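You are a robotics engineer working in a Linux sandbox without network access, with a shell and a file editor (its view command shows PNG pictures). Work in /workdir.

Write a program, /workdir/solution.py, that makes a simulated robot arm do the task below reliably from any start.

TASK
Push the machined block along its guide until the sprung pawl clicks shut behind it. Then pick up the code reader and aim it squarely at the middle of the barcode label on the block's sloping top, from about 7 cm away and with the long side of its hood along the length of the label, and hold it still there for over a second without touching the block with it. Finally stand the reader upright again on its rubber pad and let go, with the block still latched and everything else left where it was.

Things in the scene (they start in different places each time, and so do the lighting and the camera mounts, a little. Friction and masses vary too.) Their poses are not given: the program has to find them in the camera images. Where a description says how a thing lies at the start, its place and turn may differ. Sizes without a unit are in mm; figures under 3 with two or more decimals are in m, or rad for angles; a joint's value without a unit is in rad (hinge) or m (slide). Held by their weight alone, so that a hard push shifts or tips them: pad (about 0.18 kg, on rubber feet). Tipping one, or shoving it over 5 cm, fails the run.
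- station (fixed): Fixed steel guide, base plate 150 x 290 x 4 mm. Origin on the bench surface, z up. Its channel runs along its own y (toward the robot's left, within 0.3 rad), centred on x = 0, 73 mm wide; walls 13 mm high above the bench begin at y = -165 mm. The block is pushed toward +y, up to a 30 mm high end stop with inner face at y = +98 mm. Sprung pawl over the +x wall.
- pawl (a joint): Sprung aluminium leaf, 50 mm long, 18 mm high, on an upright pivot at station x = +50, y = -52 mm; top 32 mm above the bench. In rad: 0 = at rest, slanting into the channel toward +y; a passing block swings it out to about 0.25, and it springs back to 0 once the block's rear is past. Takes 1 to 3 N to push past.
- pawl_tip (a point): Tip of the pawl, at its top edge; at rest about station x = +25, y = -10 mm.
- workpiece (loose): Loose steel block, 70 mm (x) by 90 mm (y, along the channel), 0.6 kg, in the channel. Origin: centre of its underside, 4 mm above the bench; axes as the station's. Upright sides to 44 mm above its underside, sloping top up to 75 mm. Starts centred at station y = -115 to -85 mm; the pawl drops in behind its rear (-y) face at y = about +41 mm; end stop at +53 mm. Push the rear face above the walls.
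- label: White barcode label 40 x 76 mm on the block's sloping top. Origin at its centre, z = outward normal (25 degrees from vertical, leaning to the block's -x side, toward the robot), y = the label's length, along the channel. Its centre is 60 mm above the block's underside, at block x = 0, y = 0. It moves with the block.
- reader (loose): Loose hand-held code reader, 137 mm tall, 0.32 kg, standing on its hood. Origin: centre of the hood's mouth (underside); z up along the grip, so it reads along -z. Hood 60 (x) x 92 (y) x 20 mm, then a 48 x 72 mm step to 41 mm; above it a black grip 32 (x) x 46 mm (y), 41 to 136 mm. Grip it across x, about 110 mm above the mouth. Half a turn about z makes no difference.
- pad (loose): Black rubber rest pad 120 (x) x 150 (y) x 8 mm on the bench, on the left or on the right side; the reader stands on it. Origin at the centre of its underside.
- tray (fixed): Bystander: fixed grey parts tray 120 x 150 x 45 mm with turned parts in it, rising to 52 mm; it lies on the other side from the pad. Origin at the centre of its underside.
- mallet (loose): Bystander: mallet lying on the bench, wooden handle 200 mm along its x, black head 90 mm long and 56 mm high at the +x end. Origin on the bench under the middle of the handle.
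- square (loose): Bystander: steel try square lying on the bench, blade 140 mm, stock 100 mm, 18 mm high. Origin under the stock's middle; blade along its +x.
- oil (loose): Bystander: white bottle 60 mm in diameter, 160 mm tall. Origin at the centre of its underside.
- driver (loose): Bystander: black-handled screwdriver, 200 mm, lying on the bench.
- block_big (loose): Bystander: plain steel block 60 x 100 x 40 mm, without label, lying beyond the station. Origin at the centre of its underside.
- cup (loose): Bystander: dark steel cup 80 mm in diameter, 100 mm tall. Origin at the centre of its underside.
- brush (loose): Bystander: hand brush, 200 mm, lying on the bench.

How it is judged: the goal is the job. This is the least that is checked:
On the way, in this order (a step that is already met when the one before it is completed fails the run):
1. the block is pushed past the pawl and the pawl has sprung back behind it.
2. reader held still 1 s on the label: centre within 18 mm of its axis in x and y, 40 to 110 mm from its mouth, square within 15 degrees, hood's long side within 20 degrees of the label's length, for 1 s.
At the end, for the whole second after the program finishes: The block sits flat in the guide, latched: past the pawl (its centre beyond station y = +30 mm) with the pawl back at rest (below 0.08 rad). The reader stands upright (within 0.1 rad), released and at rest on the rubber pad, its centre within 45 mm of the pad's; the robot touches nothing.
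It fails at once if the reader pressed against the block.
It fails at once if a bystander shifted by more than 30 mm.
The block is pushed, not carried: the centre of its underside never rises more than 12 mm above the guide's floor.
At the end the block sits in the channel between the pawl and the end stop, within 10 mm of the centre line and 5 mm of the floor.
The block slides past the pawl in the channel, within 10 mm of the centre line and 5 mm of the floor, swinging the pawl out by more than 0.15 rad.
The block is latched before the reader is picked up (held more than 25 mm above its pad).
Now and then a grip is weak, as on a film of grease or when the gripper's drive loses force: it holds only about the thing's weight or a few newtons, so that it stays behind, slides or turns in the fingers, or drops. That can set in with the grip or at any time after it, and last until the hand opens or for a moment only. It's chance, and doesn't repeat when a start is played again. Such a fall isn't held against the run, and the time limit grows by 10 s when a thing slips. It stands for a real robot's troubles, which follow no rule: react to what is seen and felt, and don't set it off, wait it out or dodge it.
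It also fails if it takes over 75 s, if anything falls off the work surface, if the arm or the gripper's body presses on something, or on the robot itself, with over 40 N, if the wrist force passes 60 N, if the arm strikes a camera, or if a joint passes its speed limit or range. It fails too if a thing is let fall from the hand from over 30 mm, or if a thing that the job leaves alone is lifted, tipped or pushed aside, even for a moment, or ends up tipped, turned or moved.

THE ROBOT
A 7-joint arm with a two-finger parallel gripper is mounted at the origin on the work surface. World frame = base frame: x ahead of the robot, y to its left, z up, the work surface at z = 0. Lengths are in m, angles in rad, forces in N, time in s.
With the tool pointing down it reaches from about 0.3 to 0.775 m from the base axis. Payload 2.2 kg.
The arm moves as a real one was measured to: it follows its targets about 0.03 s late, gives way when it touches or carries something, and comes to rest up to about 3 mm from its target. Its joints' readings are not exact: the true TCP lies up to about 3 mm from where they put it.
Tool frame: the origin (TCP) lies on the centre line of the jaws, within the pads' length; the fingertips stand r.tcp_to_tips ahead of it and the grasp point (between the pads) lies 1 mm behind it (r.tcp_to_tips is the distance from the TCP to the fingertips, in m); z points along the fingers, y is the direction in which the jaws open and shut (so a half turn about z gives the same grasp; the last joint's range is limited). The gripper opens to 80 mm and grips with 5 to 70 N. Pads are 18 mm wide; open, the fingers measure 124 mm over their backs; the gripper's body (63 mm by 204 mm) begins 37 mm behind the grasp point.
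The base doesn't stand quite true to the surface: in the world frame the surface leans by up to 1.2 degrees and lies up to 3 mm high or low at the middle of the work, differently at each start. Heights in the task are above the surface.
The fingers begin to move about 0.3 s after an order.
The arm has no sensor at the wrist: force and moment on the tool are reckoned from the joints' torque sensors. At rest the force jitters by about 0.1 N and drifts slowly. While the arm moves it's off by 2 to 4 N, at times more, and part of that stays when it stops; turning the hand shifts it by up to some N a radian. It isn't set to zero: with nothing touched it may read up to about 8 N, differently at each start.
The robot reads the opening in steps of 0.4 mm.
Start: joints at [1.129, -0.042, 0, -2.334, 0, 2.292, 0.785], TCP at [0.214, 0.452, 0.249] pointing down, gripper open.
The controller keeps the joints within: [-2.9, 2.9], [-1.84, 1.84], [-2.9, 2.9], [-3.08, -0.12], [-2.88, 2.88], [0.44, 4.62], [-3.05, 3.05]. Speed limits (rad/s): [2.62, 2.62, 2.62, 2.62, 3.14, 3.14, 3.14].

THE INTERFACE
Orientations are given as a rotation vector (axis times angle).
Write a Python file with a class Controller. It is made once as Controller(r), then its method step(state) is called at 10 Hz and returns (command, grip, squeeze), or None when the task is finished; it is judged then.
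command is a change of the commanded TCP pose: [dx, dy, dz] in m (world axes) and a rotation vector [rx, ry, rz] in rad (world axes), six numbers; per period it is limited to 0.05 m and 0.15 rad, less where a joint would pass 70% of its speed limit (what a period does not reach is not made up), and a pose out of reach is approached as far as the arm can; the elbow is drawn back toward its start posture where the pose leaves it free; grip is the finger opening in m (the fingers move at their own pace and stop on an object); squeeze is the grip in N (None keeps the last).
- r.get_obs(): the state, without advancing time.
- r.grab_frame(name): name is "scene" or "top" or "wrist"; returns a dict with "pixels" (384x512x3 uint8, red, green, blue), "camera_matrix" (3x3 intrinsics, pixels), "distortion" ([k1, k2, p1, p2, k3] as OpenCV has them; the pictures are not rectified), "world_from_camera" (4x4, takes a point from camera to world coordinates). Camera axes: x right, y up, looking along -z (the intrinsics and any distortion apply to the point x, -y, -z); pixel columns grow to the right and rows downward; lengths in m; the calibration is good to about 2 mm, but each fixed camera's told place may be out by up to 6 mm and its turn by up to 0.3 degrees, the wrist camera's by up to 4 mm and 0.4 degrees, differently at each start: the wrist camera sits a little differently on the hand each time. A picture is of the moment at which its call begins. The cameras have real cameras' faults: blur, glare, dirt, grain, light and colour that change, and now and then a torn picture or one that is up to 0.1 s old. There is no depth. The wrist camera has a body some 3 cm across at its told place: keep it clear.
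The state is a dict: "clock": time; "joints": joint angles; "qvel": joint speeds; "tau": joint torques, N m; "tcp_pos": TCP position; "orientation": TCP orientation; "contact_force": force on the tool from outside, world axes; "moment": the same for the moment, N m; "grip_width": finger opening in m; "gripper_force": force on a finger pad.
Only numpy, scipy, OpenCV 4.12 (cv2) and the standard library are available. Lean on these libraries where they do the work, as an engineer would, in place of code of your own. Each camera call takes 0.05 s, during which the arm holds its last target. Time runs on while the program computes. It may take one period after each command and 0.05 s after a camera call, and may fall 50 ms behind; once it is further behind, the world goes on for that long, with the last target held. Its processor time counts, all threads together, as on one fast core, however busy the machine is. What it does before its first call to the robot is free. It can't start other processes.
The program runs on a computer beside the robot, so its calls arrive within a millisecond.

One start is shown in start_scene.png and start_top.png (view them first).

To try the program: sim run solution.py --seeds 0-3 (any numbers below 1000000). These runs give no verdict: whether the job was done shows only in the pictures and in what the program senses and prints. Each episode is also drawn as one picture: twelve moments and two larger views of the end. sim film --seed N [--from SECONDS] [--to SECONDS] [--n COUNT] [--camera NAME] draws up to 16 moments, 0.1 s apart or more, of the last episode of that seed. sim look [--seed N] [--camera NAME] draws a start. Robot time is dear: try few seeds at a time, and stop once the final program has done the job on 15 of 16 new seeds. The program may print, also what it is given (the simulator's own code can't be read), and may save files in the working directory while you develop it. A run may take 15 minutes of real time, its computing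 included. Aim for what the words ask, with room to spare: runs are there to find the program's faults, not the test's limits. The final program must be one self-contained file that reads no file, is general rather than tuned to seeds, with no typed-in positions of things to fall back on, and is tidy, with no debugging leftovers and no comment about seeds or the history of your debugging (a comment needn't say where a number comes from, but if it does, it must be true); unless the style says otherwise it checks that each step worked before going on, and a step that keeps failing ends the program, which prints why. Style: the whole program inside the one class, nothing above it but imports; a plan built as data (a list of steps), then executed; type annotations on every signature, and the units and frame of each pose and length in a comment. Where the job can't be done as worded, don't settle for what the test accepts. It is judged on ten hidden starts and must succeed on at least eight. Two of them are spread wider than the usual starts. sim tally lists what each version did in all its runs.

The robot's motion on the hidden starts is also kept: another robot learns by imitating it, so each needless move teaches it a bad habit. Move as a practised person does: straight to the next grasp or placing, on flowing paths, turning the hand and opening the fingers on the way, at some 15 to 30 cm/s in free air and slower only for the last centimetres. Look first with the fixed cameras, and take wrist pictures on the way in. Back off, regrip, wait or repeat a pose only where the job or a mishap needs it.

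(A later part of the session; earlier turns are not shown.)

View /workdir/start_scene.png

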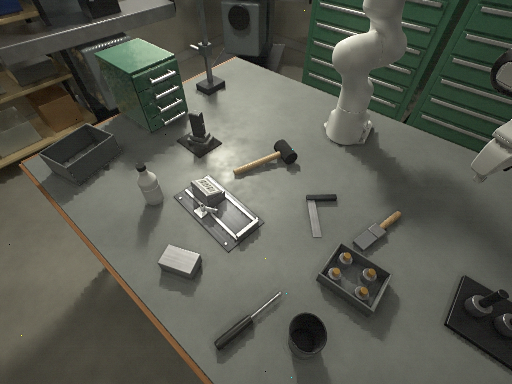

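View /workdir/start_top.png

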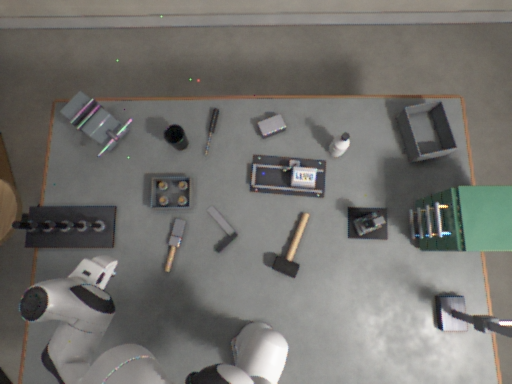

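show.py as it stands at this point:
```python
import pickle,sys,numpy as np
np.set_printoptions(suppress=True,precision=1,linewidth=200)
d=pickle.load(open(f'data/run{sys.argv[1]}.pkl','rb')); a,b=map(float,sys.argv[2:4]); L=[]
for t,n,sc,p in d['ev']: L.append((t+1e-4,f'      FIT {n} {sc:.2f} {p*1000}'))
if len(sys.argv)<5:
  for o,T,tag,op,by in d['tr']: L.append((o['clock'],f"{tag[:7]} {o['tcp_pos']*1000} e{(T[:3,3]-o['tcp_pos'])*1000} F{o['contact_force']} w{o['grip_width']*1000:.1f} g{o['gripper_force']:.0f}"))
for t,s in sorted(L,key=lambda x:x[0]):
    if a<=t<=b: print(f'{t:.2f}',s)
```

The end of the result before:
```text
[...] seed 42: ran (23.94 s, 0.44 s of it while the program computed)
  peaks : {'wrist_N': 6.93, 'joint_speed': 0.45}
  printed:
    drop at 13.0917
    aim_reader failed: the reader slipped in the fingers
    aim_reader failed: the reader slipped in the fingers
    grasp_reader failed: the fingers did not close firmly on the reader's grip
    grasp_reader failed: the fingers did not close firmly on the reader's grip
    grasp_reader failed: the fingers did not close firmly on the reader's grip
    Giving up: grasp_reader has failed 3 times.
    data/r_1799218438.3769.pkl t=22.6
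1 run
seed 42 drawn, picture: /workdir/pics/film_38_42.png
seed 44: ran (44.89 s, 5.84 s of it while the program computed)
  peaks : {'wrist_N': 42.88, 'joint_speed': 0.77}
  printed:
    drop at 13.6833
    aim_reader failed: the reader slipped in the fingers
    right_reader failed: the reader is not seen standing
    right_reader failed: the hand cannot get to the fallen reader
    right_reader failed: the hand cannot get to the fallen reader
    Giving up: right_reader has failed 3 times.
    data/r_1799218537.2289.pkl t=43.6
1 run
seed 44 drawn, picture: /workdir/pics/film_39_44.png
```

```bash
cd /workdir; python3 show.py 42 9.5 18 | cut -c1-100; python3 show.py 44 21.5 32 | cut -c1-100 | awk 'NR%2==0 || /FIT/'
```

View /workdir/pics/film_39_44.png

View /workdir/pics/film_38_42.png

```text
9.54 _grasp_ [440.8 294.7 121. ] e[-0.4 -0.3  0.4] F[-1.3 -1.3  1. ] w46.2 g0
9.64 _grasp_ [440.9 294.7 120.9] e[-0.5 -0.3  0.5] F[-1.6 -1.3  1. ] w36.3 g0
9.74 _grasp_ [441.1 294.7 121. ] e[-0.7 -0.3  0.5] F[-1.1 -1.1 -0.8] w32.0 g30
9.84       FIT station 0.80 [ 525.8 -102.2    2.2    1.9   -0.4  121.9]
9.84       FIT station 0.84 [ 524.2 -102.5    2.2    1.9   -0.4  120.7]
9.84       FIT label 0.59 [ 517.7  -50.8   66.3   28.3 -436.2  118.9]
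9.99 _aim_re [441.6 294.9 121.7] e[-1.2 -0.5  2.5] F[-1.6 -1.7 -1.5] w32.0 g15
10.09 _aim_re [441.7 294.9 126.4] e[-1.4 -0.6  6.1] F[-1.9 -0.8 -2.5] w32.0 g15
10.09       FIT slip 70.00 [1.]
10.24 _aim_re [441.5 295.1 140. ] e[-1.1 -0.7  6.3] F[-2.7 -0.5 -2.3] w32.0 g15
10.34 _aim_re [441.9 294.9 156.1] e[-1.5 -0.6  9.6] F[-2.7 -1.  -3.8] w31.6 g15
10.44 _aim_re [442.7 293.  181.2] e[-2.3 -3.5  7.7] F[-2.   0.9 -0.6] w13.4 g0
10.54 _aim_re [442.  287.7 204.3] e[-1.6 -1.1 -1.5] F[-2.1 -0.8  1.8] w1.6 g0
10.64 _aim_re [441.1 285.2 212.1] e[-0.7  0.3 -3.4] F[-2.7 -0.9  0.9] w0.4 g0
10.74 _free_h [440.5 285.1 209.7] e[-0.1  0.3 -1.1] F[-2.2 -0.6  0. ] w0.4 g0
10.84 _free_h [440.7 285.6 208.2] e[-0.3 -0.1  0.5] F[-2.3 -0.7  0.4] w0.4 g0
10.94 _free_h [441.  285.6 208.4] e[-0.6 -0.1  0.3] F[-2.6 -0.8  0.8] w0.4 g0
11.04 _free_h [441.  285.5 208.3] e[-0.6 -0.1  0.3] F[-2.8 -0.9  0.6] w6.7 g0
11.14 _free_h [441.  285.6 208.3] e[-0.6 -0.1  0.3] F[-2.2 -0.4  0.8] w16.2 g0
11.24 _free_h [441.  285.6 208.3] e[-0.6 -0.1  0.4] F[-2.6 -0.4  0.4] w26.1 g0
11.34 _free_h [441.  285.6 208.3] e[-0.6 -0.1  0.4] F[-2.3 -0.5  0.8] w35.9 g0
11.44 _free_h [441.  285.6 208.2] e[-0.6 -0.1  0.4] F[-2.3 -0.6  0.9] w46.2 g0
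11.54 _free_h [441.  285.6 208.2] e[-0.6 -0.1  0.4] F[-2.3 -0.7  0.6] w56.1 g0
11.54       FIT reader 0.68 [439.2 294.2  12.4  -2.9   2.4 501. ]
11.54       FIT reader 0.60 [440.9 290.4  12.4  -2.9   2.4 503.6]
11.59       FIT pad 0.92 [443.8 307.7   3.6  -1.7   1.4 255.6]
11.59       FIT reader 0.69 [439.  294.1  11.6  -1.5   1.6 503.6]
11.59       FIT reader 0.69 [439.  294.1  11.6  -1.5   1.6 503.6]
11.74 _grasp_ [440.9 285.6 208. ] e[-0.5  0.2 -2.1] F[-2.2 -0.8  0.8] w71.1 g0
11.84 _grasp_ [440.4 286.  203.6] e[-0.1  0.6 -5.8] F[-2.2 -0.1  2.6] w71.9 g0
11.94 _grasp_ [439.7 287.2 190.8] e[ 0.4  0.7 -6.6] F[-1.7 -0.2  1.8] w71.9 g0
11.94       FIT pad 0.91 [443.7 307.6   3.2  -2.    1.  256.8]
11.94       FIT reader 0.70 [439.1 294.   11.3  -1.9   1.2 509.8]
11.94       FIT reader 0.70 [439.1 294.   11.3  -1.9   1.2 509.8]
12.09 _grasp_ [440.  289.3 172.3] e[-0.3  0.5 -6.5] F[-2.1 -1.4  2.6] w71.9 g0
12.19 _grasp_ [439.2 290.7 156.4] e[ 0.4  0.7 -7. ] F[-1.6  0.3  0.7] w71.9 g0
12.29 _grasp_ [438.7 292.5 138.5] e[ 0.7  0.1 -1.7] F[-2.2 -0.6 -0.1] w71.9 g0
12.39 _grasp_ [438.9 293.5 127.6] e[0.3 0.1 0.1] F[-2.4  0.   0.3] w71.9 g0
12.49 _grasp_ [438.9 293.8 123.3] e[ 0.2  0.2 -1.1] F[-1.7 -0.8  1.3] w71.9 g0
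12.59 _grasp_ [438.7 294.2 121.2] e[ 0.4  0.  -0.8] F[-1.5 -0.8  1.5] w71.9 g0
12.69 _grasp_ [438.8 294.3 120.5] e[ 0.3 -0.  -0.1] F[-1.8 -0.8  1.8] w71.9 g0
12.79 _grasp_ [439.3 294.3 120.8] e[-0.2 -0.  -0.4] F[-1.7 -1.1  1.7] w66.0 g0
12.89 _grasp_ [439.4 294.3 120.8] e[-0.2 -0.  -0.4] F[-1.2 -1.1  1.4] w56.1 g0
12.99 _grasp_ [439.3 294.3 120.8] e[-0.2 -0.  -0.4] F[-1.1 -0.9  1.7] w46.2 g0
13.09 _grasp_ [439.4 294.2 120.8] e[-0.2  0.  -0.4] F[-1.4 -1.2  1.5] w36.3 g0
13.19 _grasp_ [439.7 294.4 120.9] e[-0.6 -0.1 -0.5] F[-1.  -0.4  0.8] w32.0 g30
13.34 _aim_re [439.8 294.4 121. ] e[-0.7 -0.2  2.2] F[-1.2 -0.5 -1.6] w32.0 g30
14.74 _aim_re [439.7 294.5 131.3] e[-0.6 -0.2  0.2] F[-1.4 -1.   0.5] w32.0 g30
14.74       FIT slip 70.00 [1.]
14.89 _aim_re [440.  294.5 134.6] e[-0.8 -0.3 10.7] F[-1.8 -0.7 -6.1] w31.6 g70
14.99 _aim_re [440.8 294.8 152.4] e[-1.7 -0.7 12.3] F[-1.7  0.  -5.4] w31.6 g70
15.09 _aim_re [440.9 293.1 180.2] e[-1.8 -3.6  7.9] F[-1.9  1.  -3.1] w31.6 g70
15.19 _aim_re [440.6 284.4 204.7] e[-1.5 -7.2  2.7] F[-2.6  1.6 -1.8] w31.6 g70
15.29 _aim_re [441.7 265.9 219.3] e[-2.4 -9.3  2.3] F[-0.8  0.7 -2.6] w31.6 g70
15.29       FIT slip 70.00 [2.]
15.44 _aim_re [440.  245.  226.4] e[-0.7 -0.9  3.7] F[-2.2 -0.4 -4.7] w31.6 g70
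15.54 _aim_re [439.6 241.9 230.6] e[-0.3 -2.9  3. ] F[-3.2  0.5 -3.6] w31.6 g70
15.64 _free_h [439.8 240.1 233.5] e[-0.3  1.5  0.2] F[-2.6 -0.5 -1.7] w31.6 g70
15.74 _free_h [439.2 244.3 232.6] e[0.9 5.2 1.3] F[-3.  -2.5 -2.9] w31.6 g70
15.74       FIT slip 70.00 [3.]
15.89 _free_h [439.5 257.1 231.9] e[1.3 5.4 2.2] F[-3.4 -1.8 -3.5] w31.6 g70
15.99 _free_h [440.6 272.2 232.1] e[1.5 8.3 0.1] F[-2.5 -2.9 -2.6] w31.6 g70
16.09 _free_h [441.1 292.  227. ] e[ 2.   3.7 -3.3] F[-2.1  0.7 -1.1] w31.6 g70
16.09       FIT slip 70.00 [4.]
16.24 _free_h [442.7 302.5 211.9] e[ 1.1  2.7 -3.3] F[-2.5 -1.8 -0.6] w31.6 g70
16.34 _free_h [443.4 305.6 196.8] e[ 0.6  3.  -5.5] F[-1.3 -0.6 -1.2] w31.6 g70
16.44 _free_h [443.4 309.1 177.9] e[ 0.6 -0.2 -0.7] F[-2.5 -0.1 -3. ] w31.6 g70
16.54 _free_h [443.7 309.3 164.8] e[ 0.3 -0.5  1.8] F[-2.2 -1.  -4.6] w31.6 g70
16.64 _free_h [443.8 308.7 159. ] e[0.2 0.2 0.5] F[-3.  -1.2 -3.2] w31.6 g70
16.74 _free_h [443.6 308.6 155.6] e[0.4 0.2 0.2] F[-2.3 -0.8 -2.8] w31.6 g70
16.84 _free_h [443.7 308.8 152.7] e[0.3 0.1 0.2] F[-2.5 -0.8 -2.1] w31.6 g70
16.94 _free_h [443.8 308.8 149.7] e[0.2 0.1 0.1] F[-2.7  0.2 -1.6] w31.6 g70
17.04 _free_h [443.7 308.8 146.7] e[0.3 0.1 0.1] F[-3.   0.2 -1.9] w31.6 g70
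17.14 _free_h [443.7 308.8 143.7] e[0.3 0.1 0.1] F[-2.8  0.5 -2.6] w31.6 g70
17.24 _free_h [443.7 308.8 140.7] e[0.3 0.1 0.1] F[-3.  -0.  -2.4] w31.6 g70
17.34 _free_h [443.7 308.8 137.7] e[0.3 0.1 0.1] F[-3.2  0.5 -2.6] w31.6 g70
17.44 _free_h [443.7 308.8 134.7] e[0.3 0.1 0.1] F[-2.1 -0.4 -2.4] w31.6 g70
17.54 _free_h [443.7 308.7 131.8] e[0.3 0.1 0.1] F[-2.5  0.3 -2.3] w31.6 g70
17.64 _free_h [443.9 309.1 131.4] e[ 0.1 -0.2 -2.5] F[-3.5  0.6  4.7] w31.6 g70
17.74 _free_h [443.9 309.2 131.4] e[ 0.1 -0.3 -2.5] F[-3.9  0.4  5.1] w31.6 g70
17.84 _free_h [443.9 309.2 131.4] e[ 0.1 -0.3 -2.5] F[-3.9  0.1  5.2] w31.6 g70
17.94 _free_h [443.9 309.2 131.3] e[ 0.1 -0.3 -2.5] F[-3.8  0.3  5.1] w31.6 g70
21.64 _right_ [339.7   7.9 153.9] e[-1.1 -2.8 -5.8] F[-2.3 -1.7  2.2] w71.9 g0
21.84 _right_ [331.1   3.8 124.7] e[ 0.  -1.8 -5.5] F[-2.5 -1.5  0.8] w71.9 g0
21.94       FIT reader 0.57 [  439.2     5.9    31.3   -19.8 -1731.8    97.5]
21.94       FIT reader 0.65 [  439.6     4.8    32.2    -5.4 -1749.1    70.5]
22.09 _right_ [327.8   1.5  96.4] e[-0.4 -1.2 -6.8] F[-1.8 -1.7  3.2] w71.9 g0
22.19       FIT reader 0.51 [  438.2     6.2    36.9   -12.8 -1783.4    88.5]
22.19       FIT reader 0.62 [  438.5     5.1    36.2    -1.6 -1788.6    63.9]
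22.34 _right_ [327.4   0.8  67.1] e[-0.3 -0.8 -7.7] F[-3.  -3.6  0.4] w71.9 g0
22.54 _right_ [328.7   3.8  50.4] e[ -1.3  -3.8 -20.1] F[-3.5 -1.   0.6] w71.9 g0
22.74 _right_ [332.2   6.9  36.1] e[ -4.5  -6.8 -21.8] F[-2.  -1.3  1. ] w71.9 g0
22.94 _right_ [333.5   3.5  31.6] e[ -5.7  -3.5 -19.4] F[-2.4 -1.8  1.2] w71.9 g0
23.14 _right_ [332.9   5.1  32.1] e[ -5.2  -5.1 -20. ] F[-3.  -1.6  1.7] w71.9 g0
23.34 _right_ [333.1   4.8  31.8] e[ -5.3  -4.8 -19.6] F[-2.7 -2.2  1.3] w56.1 g0
23.54 _right_ [333.    4.6  31.9] e[ -5.3  -4.6 -19.7] F[-2.8 -2.9  0.7] w45.4 g70
23.74 _right_ [333.4   4.6  37.2] e[-1.  -0.5  6.5] F[-1.9 -2.8 -5.2] w45.4 g70
23.94 _right_ [334.1   4.3  66.1] e[-3.1 -1.   6.4] F[-2.  -2.2 -2.7] w45.4 g70
24.14 _right_ [335.9  10.3  76.3] e[-5.8 -7.7 15.6] F[-3.3 -1.7 -4.8] w45.4 g70
24.34 _right_ [347.4  10.5  80.3] e[-17.6  -8.3  22.4] F[-1.6 -1.7 -4.5] w45.4 g70
24.54 _right_ [348.    8.7  84.1] e[-0.9 -0.6 -3.8] F[-1.4 -1.7 -3.2] w45.4 g70
24.74 _right_ [342.    6.8  70. ] e[ 0.4 -0.6 -6.5] F[-2.2 -2.9 -2.5] w45.4 g70
24.94 _right_ [339.1   5.   53.6] e[-1.8 -1.  -8.1] F[-1.5 -2.5 -1.1] w45.4 g70
25.14 _right_ [335.8   8.8  40. ] e[ -3.7  -7.  -12.6] F[-2.4 -1.8 -3.9] w45.4 g70
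25.34 _right_ [336.5   9.7  33. ] e[ -8.3  -9.5 -19.2] F[-3.2 -1.7  2.5] w45.4 g70
25.54 _right_ [338.1   8.5  32.2] e[-10.4  -8.4 -20. ] F[-4.2  0.4 10.2] w45.4 g70
25.74 _right_ [338.2   8.8  32. ] e[-10.4  -8.8 -19.9] F[-4.2 -0.7 10.6] w45.4 g70
25.94 _right_ [336.3   7.6  30.2] e[-0.2 -0.   3. ] F[-2.2 -1.8 -0.5] w60.8 g0
26.14 _right_ [333.5   7.5  46.4] e[-5.6 -1.5  7.3] F[-1.5 -2.1 -1.5] w71.9 g0
26.34 _right_ [320.9   4.9  72.5] e[-1.3 -0.7  1.8] F[-2.5 -2.8  0.2] w71.9 g0
26.54 _right_ [316.6   4.1  80.2] e[ 0.2 -0.5  1. ] F[-2.4 -1.7 -0.2] w71.9 g0
26.74 _right_ [319.6   2.7  86.6] e[-2.8  0.9  6.6] F[-2.  -2.  -0.7] w71.9 g0
26.94 _right_ [319.2   3.6 111.1] e[-2.4 -0.  10.7] F[-1.7 -0.9 -0.6] w71.9 g0
27.14 _right_ [317.5   2.7 132. ] e[-0.7  0.9  7. ] F[-1.1 -1.8 -0.1] w71.9 g0
27.34 _right_ [317.9   1.9 141.8] e[-0.7  1.7  8.7] F[-2.3 -0.7 -0.8] w71.9 g0
27.54 _right_ [318.2   2.6 152.1] e[-0.5  1.   8. ] F[-2.6 -1.5 -0.2] w71.9 g0
27.74 _right_ [318.9   2.9 160.8] e[-0.6  0.6  8.2] F[-2.7 -0.1  0.8] w71.9 g0
27.94 _right_ [319.8   2.7 169.5] e[-0.5  0.7  8.2] F[-1.6  0.2 -0. ] w71.9 g0
28.14 _right_ [321.    2.6 178. ] e[-0.4  0.8  8.3] F[-1.4 -0.3  0.6] w71.9 g0
28.34 _right_ [322.8   2.5 186.7] e[-0.3  0.8  8.4] F[-0.9  0.2 -0.5] w71.9 g0
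28.54 _right_ [325.5   2.3 196. ] e[-0.1  0.8  8.6] F[-1.  -0.5 -1.2] w71.9 g0
28.74 _right_ [330.6   2.  206.3] e[0.7 0.8 8.6] F[-0.7 -1.5 -0. ] w71.9 g0
28.94 _right_ [342.8   1.2 215.6] e[4.5 0.7 4.4] F[-1.6 -0.6  1.1] w71.9 g0
29.14 _right_ [356.1   1.  212.7] e[-0.8  0.4  7.3] F[1.5 0.3 0.7] w71.9 g0
29.34 _find_r [356.2   2.1 218.8] e[-1.   2.3 11.2] F[ 0.3 -1.6 -0.4] w71.9 g0
29.54 _find_r [356.9  10.4 246.8] e[-1.7  3.  13.2] F[ 0.3 -0.8 -0.9] w71.9 g0
29.74 _find_r [356.2  21.4 283.8] e[-1.   2.   9.5] F[-0.2 -0.9  0.2] w71.9 g0
29.94 _find_r [356.3  27.8 304.3] e[-1.1  1.6  9. ] F[0.9 0.2 0.1] w71.9 g0
30.14 _find_r [356.1  31.1 313.1] e[-0.9  0.3  6.9] F[0.8 0.6 0.2] w71.9 g0
30.19       FIT station 0.84 [544.5 -38.2   0.3 -10.8  -4.6 -76.6]
30.19       FIT reader 0.33 [  358.3     2.2     4.3   -54.5    24.7 -1541.1]
30.19       FIT reader 0.40 [ 238.9 -137.2   -2.2 -170.4    5.1 -303.4]
30.19       FIT reader 0.36 [ 515.8   32.7   -1.8   57.9   -3.6 3009. ]
30.19       FIT reader 0.24 [  464.5     3.9    -6.4    41.6    41.8 -3113.5]
30.19       FIT reader 0.60 [  444.9     9.4    29.2  2327.9   113.6 -2097.1]
30.19       FIT reader 0.48 [  465.3     1.1    31.5 -2282.4    29.1  2116.8]
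30.19       FIT reader 0.35 [  355.8    20.6    40.3  1429.3  1155.7 -1195.4]
30.19       FIT reader 0.37 [  262.4  -128.2    25.2 -2402.7   464.9  1859.7]
30.19       FIT reader 0.54 [  247.   -112.1    32.8  -536.7 -2360.5  1512.6]
30.19       FIT reader 0.33 [  471.2    -8.1    40.6 -1273.6 -1202.9   978.3]
30.19       FIT reader 0.41 [  439.4    26.     41.1 -1170.2 -1496.8  1229.5]
30.19       FIT reader 0.36 [  471.3    23.2    43.7 -1093.8 -1458.   1176.5]
30.19       FIT reader 0.34 [  357.2     1.9     6.8   -78.3    19.6 -1512.7]
30.19       FIT reader 0.33 [ 238.1 -138.9   -3.1 -297.9   57.5 -293.5]
30.19       FIT reader 0.34 [ 514.9   31.9   -2.1   66.3   -2.4 3006.3]
30.19       FIT reader 0.24 [ 464.     4.1   -7.6  -40.8  -26.6 3136. ]
30.19       FIT reader 0.61 [  445.3     5.7    23.6  2300.4     7.5 -2056.7]
30.19       FIT reader 0.45 [  464.      4.3    30.4  2230.5   -99.4 -2115.7]
30.19       FIT reader 0.35 [  354.5    23.     47.3  1382.5  1176.1 -1115.4]
30.19       FIT reader 0.37 [  261.5  -128.4    22.3 -2468.9   567.8  1831.8]
30.19       FIT reader 0.51 [  245.8  -113.2    31.   -547.5 -2400.7  1454.9]
30.19       FIT reader 0.30 [  472.1    -6.9    30.8 -1161.8 -1169.2  1003.9]
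30.19       FIT reader 0.41 [  440.     22.6    41.4 -1130.  -1513.2  1165.7]
30.19       FIT reader 0.35 [  471.7    21.1    42.  -1097.6 -1405.2  1178.2]
```

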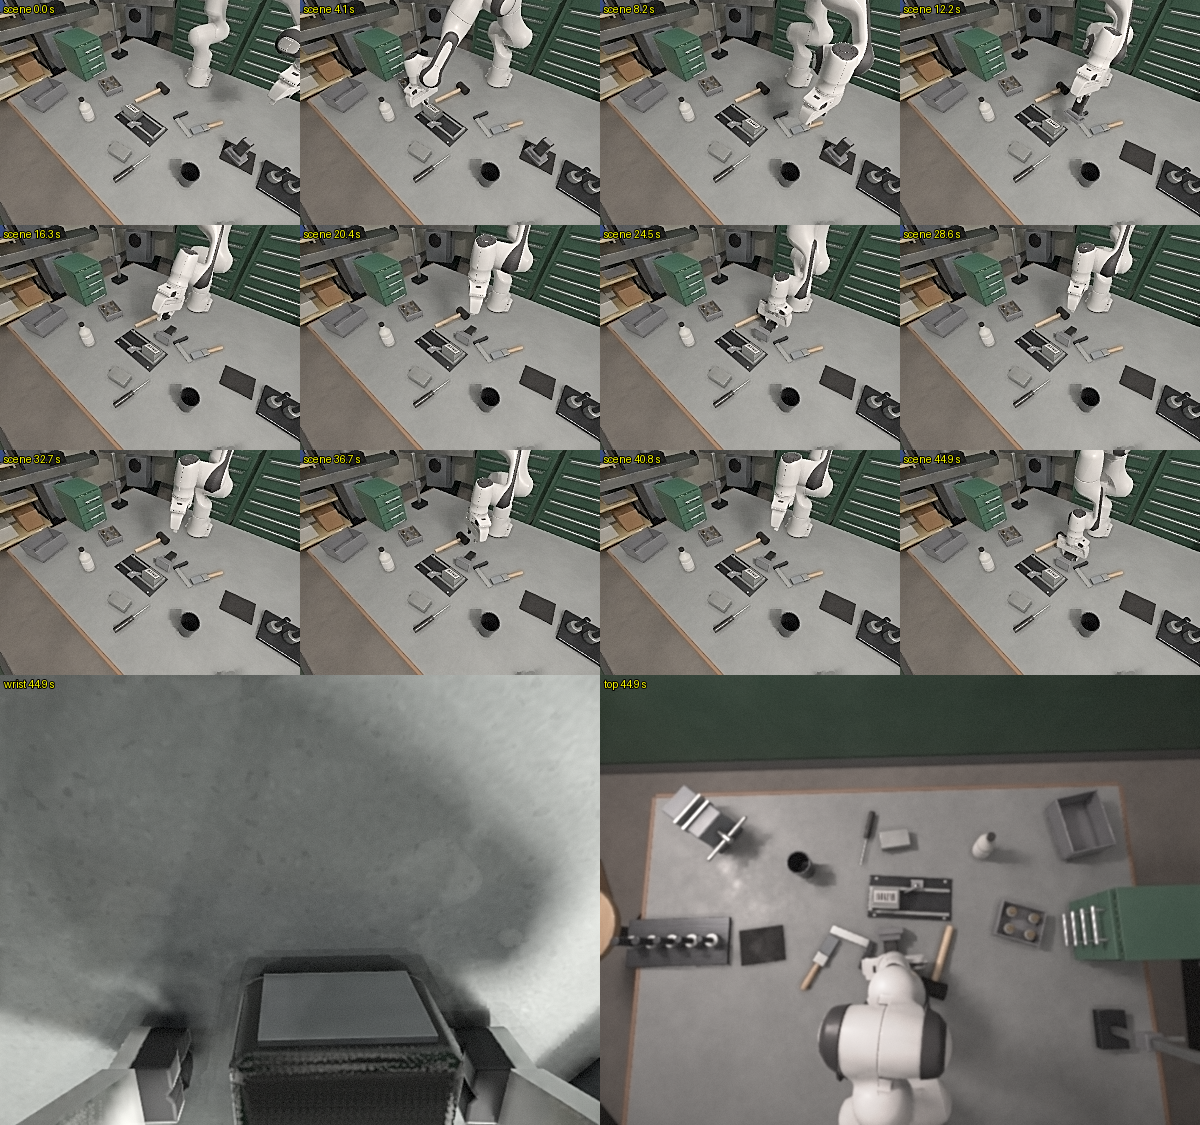

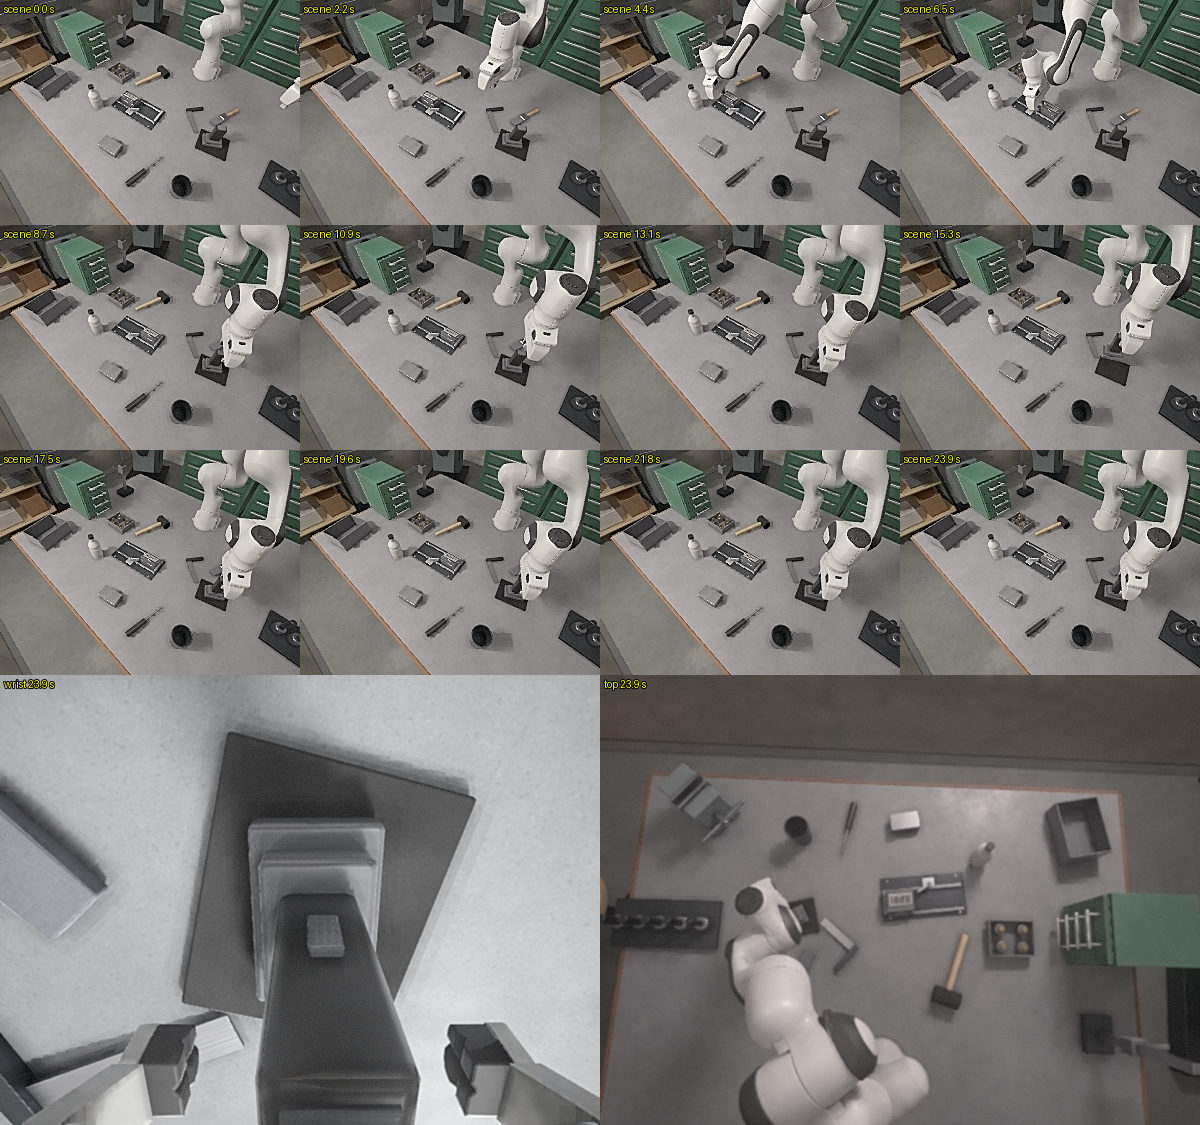

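```bash
cd /workdir; python3 - <<'E'
import pickle,numpy as np
np.set_printoptions(precision=2,suppress=True,linewidth=200)
for s,a,b,k in((44,21.5,24.6,2),(44,33,44,6),(40,15,28,6)):
  d=pickle.load(open(f'data/run{s}.pkl','rb')); print(s)
  for t in [t for t in d['tr'] if a<t[0]['clock']<b][::k]: print(round(t[0]['clock'],1),t[0]['joints'],abs(t[0]['qvel']).max().round(1),t[0]['tcp_pos'],(1000*(t[1][:3,3]-t[0]['tcp_pos'])).round())
E
```

View /workdir/pics/film_37_40.png

```text
44
21.5 [ 0.19 -0.34 -0.19 -2.93 -0.33  2.66 -1.93] 0.6 [0.34 0.01 0.17] [-1. -2. -5.]
21.7 [ 0.18 -0.26 -0.21 -2.97 -0.4   2.78 -2.02] 0.7 [0.33 0.01 0.14] [-0. -2. -6.]
21.9 [ 0.13 -0.15 -0.21 -2.99 -0.5   2.92 -2.  ] 0.7 [0.33 0.   0.11] [ 0. -1. -6.]
22.2 [ 0.05 -0.01 -0.19 -2.96 -0.74  3.05 -1.81] 2.0 [0.33 0.   0.08] [ 1. -2. -9.]
22.4 [ 0.07  0.13 -0.28 -2.87 -1.18  3.14 -1.43] 2.3 [0.33 0.   0.06] [ -2.  -2. -17.]
22.6 [ 0.16  0.26 -0.38 -2.75 -1.61  3.21 -0.99] 2.2 [0.33 0.01 0.04] [ -3.  -6. -21.]
22.8 [ 0.06  0.31 -0.26 -2.66 -1.92  3.2  -0.67] 0.9 [0.33 0.01 0.03] [ -5.  -6. -20.]
23.0 [-0.06  0.3  -0.16 -2.67 -1.9   3.17 -0.71] 0.3 [0.33 0.   0.03] [ -5.  -3. -20.]
23.2 [-0.12  0.3  -0.1  -2.68 -1.88  3.15 -0.74] 0.3 [0.33 0.01 0.03] [ -5.  -6. -20.]
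23.4 [-0.18  0.29 -0.05 -2.69 -1.86  3.14 -0.76] 0.3 [0.33 0.   0.03] [ -5.  -4. -20.]
23.6 [-0.23  0.29 -0.01 -2.69 -1.84  3.13 -0.8 ] 0.4 [0.33 0.   0.03] [-0. -0.  2.]
23.8 [-0.23  0.21 -0.01 -2.77 -1.59  3.13 -1.06] 2.2 [0.33 0.   0.05] [-3. -1.  8.]
24.0 [-0.24  0.07  0.03 -2.9  -1.13  3.12 -1.47] 2.2 [0.33 0.01 0.08] [-2. -4.  9.]
24.2 [-0.31  0.06  0.19 -2.92 -0.69  3.1  -1.8 ] 2.2 [0.34 0.01 0.08] [-14.  -9.  20.]
24.4 [-0.38  0.02  0.35 -2.93 -0.25  3.05 -2.11] 2.2 [0.35 0.01 0.08] [-18.  -6.  24.]
44
33.0 [ 0.08 -0.5  -0.03 -2.85 -0.07  2.37 -1.28] 0.7 [0.34 0.01 0.23] [-0. -1.  4.]
33.6 [ 0.14 -0.41 -0.12 -2.92 -0.17  2.55 -1.69] 0.7 [0.34 0.01 0.19] [-0. -1.  3.]
34.2 [ 0.18 -0.22 -0.22 -2.97 -0.28  2.82 -2.09] 0.7 [0.33 0.   0.13] [ 0. -1.  0.]
34.9 [ 0.29  0.23 -0.41 -2.91 -0.61  3.25 -1.89] 0.9 [0.33 0.   0.04] [ 1.  1. -2.]
35.5 [ 0.37  0.43 -0.45 -2.88 -0.53  3.46 -1.9 ] 0.1 [0.34 0.   0.01] [-0. -3.  1.]
36.1 [ 0.24 -0.06 -0.39 -2.98 -0.49  3.05 -1.95] 0.9 [ 0.34 -0.01  0.1 ] [-2.  3.  9.]
36.7 [ 0.22 -0.35 -0.29 -2.97 -0.33  2.69 -1.58] 0.7 [ 0.34 -0.01  0.16] [-1.  1.  9.]
37.3 [ 0.18 -0.5  -0.19 -2.9  -0.19  2.43 -1.18] 0.7 [0.34 0.   0.21] [-1.  1. 10.]
37.9 [ 0.12 -0.62 -0.06 -2.79 -0.05  2.18 -0.77] 0.7 [0.34 0.02 0.28] [-1.  2. 12.]
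40.4 [ 0.11 -0.65 -0.02 -2.73 -0.01  2.07 -0.7 ] 0.3 [0.33 0.03 0.31] [ 1. -1.  1.]
41.0 [ 0.14 -0.56 -0.09 -2.86 -0.11  2.31 -1.09] 0.7 [0.33 0.02 0.24] [ 0. -0.  4.]
41.6 [ 0.19 -0.47 -0.17 -2.93 -0.24  2.51 -1.49] 0.7 [0.34 0.01 0.2 ] [ 0. -1.  3.]
42.2 [ 0.22 -0.32 -0.27 -2.98 -0.38  2.76 -1.88] 0.6 [0.34 0.   0.15] [ 0. -1.  2.]
42.8 [ 0.19  0.08 -0.33 -2.95 -0.6   3.16 -1.97] 1.0 [ 0.34 -0.    0.07] [ 1. -0. -2.]
43.5 [ 0.21  0.43 -0.35 -2.87 -0.59  3.48 -1.95] 0.1 [ 0.34 -0.    0.01] [ 1.  0. -2.]
40
15.1 [-0.61  0.09 -0.02 -2.07 -0.    2.08 -1.59] 0.6 [ 0.44 -0.32  0.28] [ 4. -3. -1.]
15.7 [-0.61  0.42  0.02 -1.69 -0.05  1.84 -1.95] 0.7 [ 0.49 -0.35  0.23] [ 3. -3. -1.]
16.3 [-0.58  0.77  0.04 -1.27 -0.17  1.58 -2.31] 0.8 [ 0.53 -0.37  0.18] [ 3. -3. -2.]
16.9 [-0.53  1.09  0.01 -0.93 -0.21  1.5  -2.47] 0.2 [ 0.56 -0.38  0.09] [ 1. -2. -4.]
17.6 [-0.53  1.26 -0.02 -0.8  -0.17  1.54 -2.49] 0.1 [ 0.56 -0.38  0.02] [ 0. -1.  1.]
18.2 [-0.52  1.27 -0.04 -0.78 -0.15  1.53 -2.5 ] 0.0 [ 0.56 -0.38  0.02] [-0. -1. -0.]
18.8 [-0.51  1.2  -0.06 -0.83 -0.13  1.51 -2.51] 0.4 [ 0.56 -0.38  0.05] [-2.  1.  5.]
19.4 [-0.54  0.73 -0.04 -1.55 -0.09  2.17 -2.52] 1.2 [ 0.56 -0.38  0.11] [-4.  2.  2.]
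20.0 [-0.66  0.53  0.06 -1.98  0.03  2.86 -2.64] 1.1 [ 0.56 -0.38  0.14] [-2.  1.  2.]
20.6 [-1.19  0.61  0.61 -2.2   0.06  3.5  -2.88] 1.0 [ 0.55 -0.38  0.16] [-1.  1.  3.]
21.2 [-1.34  0.94  0.64 -2.22 -0.35  4.01 -2.83] 0.2 [ 0.53 -0.37  0.13] [ 4. -1.  5.]
21.8 [-1.25  0.94  0.55 -2.18 -0.38  4.04 -2.76] 0.1 [ 0.53 -0.37  0.12] [ 0. -1. -1.]
22.4 [-1.21  0.92  0.5  -2.19 -0.4   4.07 -2.7 ] 0.3 [ 0.53 -0.37  0.12] [-5.  2.  2.]
23.0 [-1.26  0.78  0.46 -2.4  -0.45  4.15 -2.65] 0.0 [ 0.47 -0.35  0.14] [-1. -1.  0.]
23.6 [-1.25  0.56  0.49 -2.48 -0.33  4.   -2.49] 0.8 [ 0.47 -0.35  0.19] [1. 2. 2.]
24.2 [-1.    0.28  0.4  -2.47  0.17  3.52 -2.33] 1.1 [ 0.48 -0.35  0.21] [ 2. -1.  1.]
24.8 [-0.01  0.26 -0.55 -2.32  0.45  3.05 -2.2 ] 1.4 [ 0.49 -0.35  0.21] [ 5. -4. 10.]
25.4 [ 0.01  0.37 -0.64 -2.02  0.28  2.48 -1.73] 1.0 [ 0.51 -0.36  0.21] [ 8. -3.  9.]
26.1 [-0.16  0.46 -0.49 -1.88  0.26  2.34 -1.63] 0.2 [ 0.53 -0.37  0.19] [ 1. -0. -7.]
26.8 [-0.24  0.55 -0.4  -1.85  0.28  2.34 -1.28] 0.5 [ 0.53 -0.37  0.14] [ 2. -1. -5.]
27.4 [-0.34  0.6  -0.3  -1.84  0.25  2.41 -1.25] 0.1 [ 0.53 -0.37  0.11] [ 1. -0. -0.]
```

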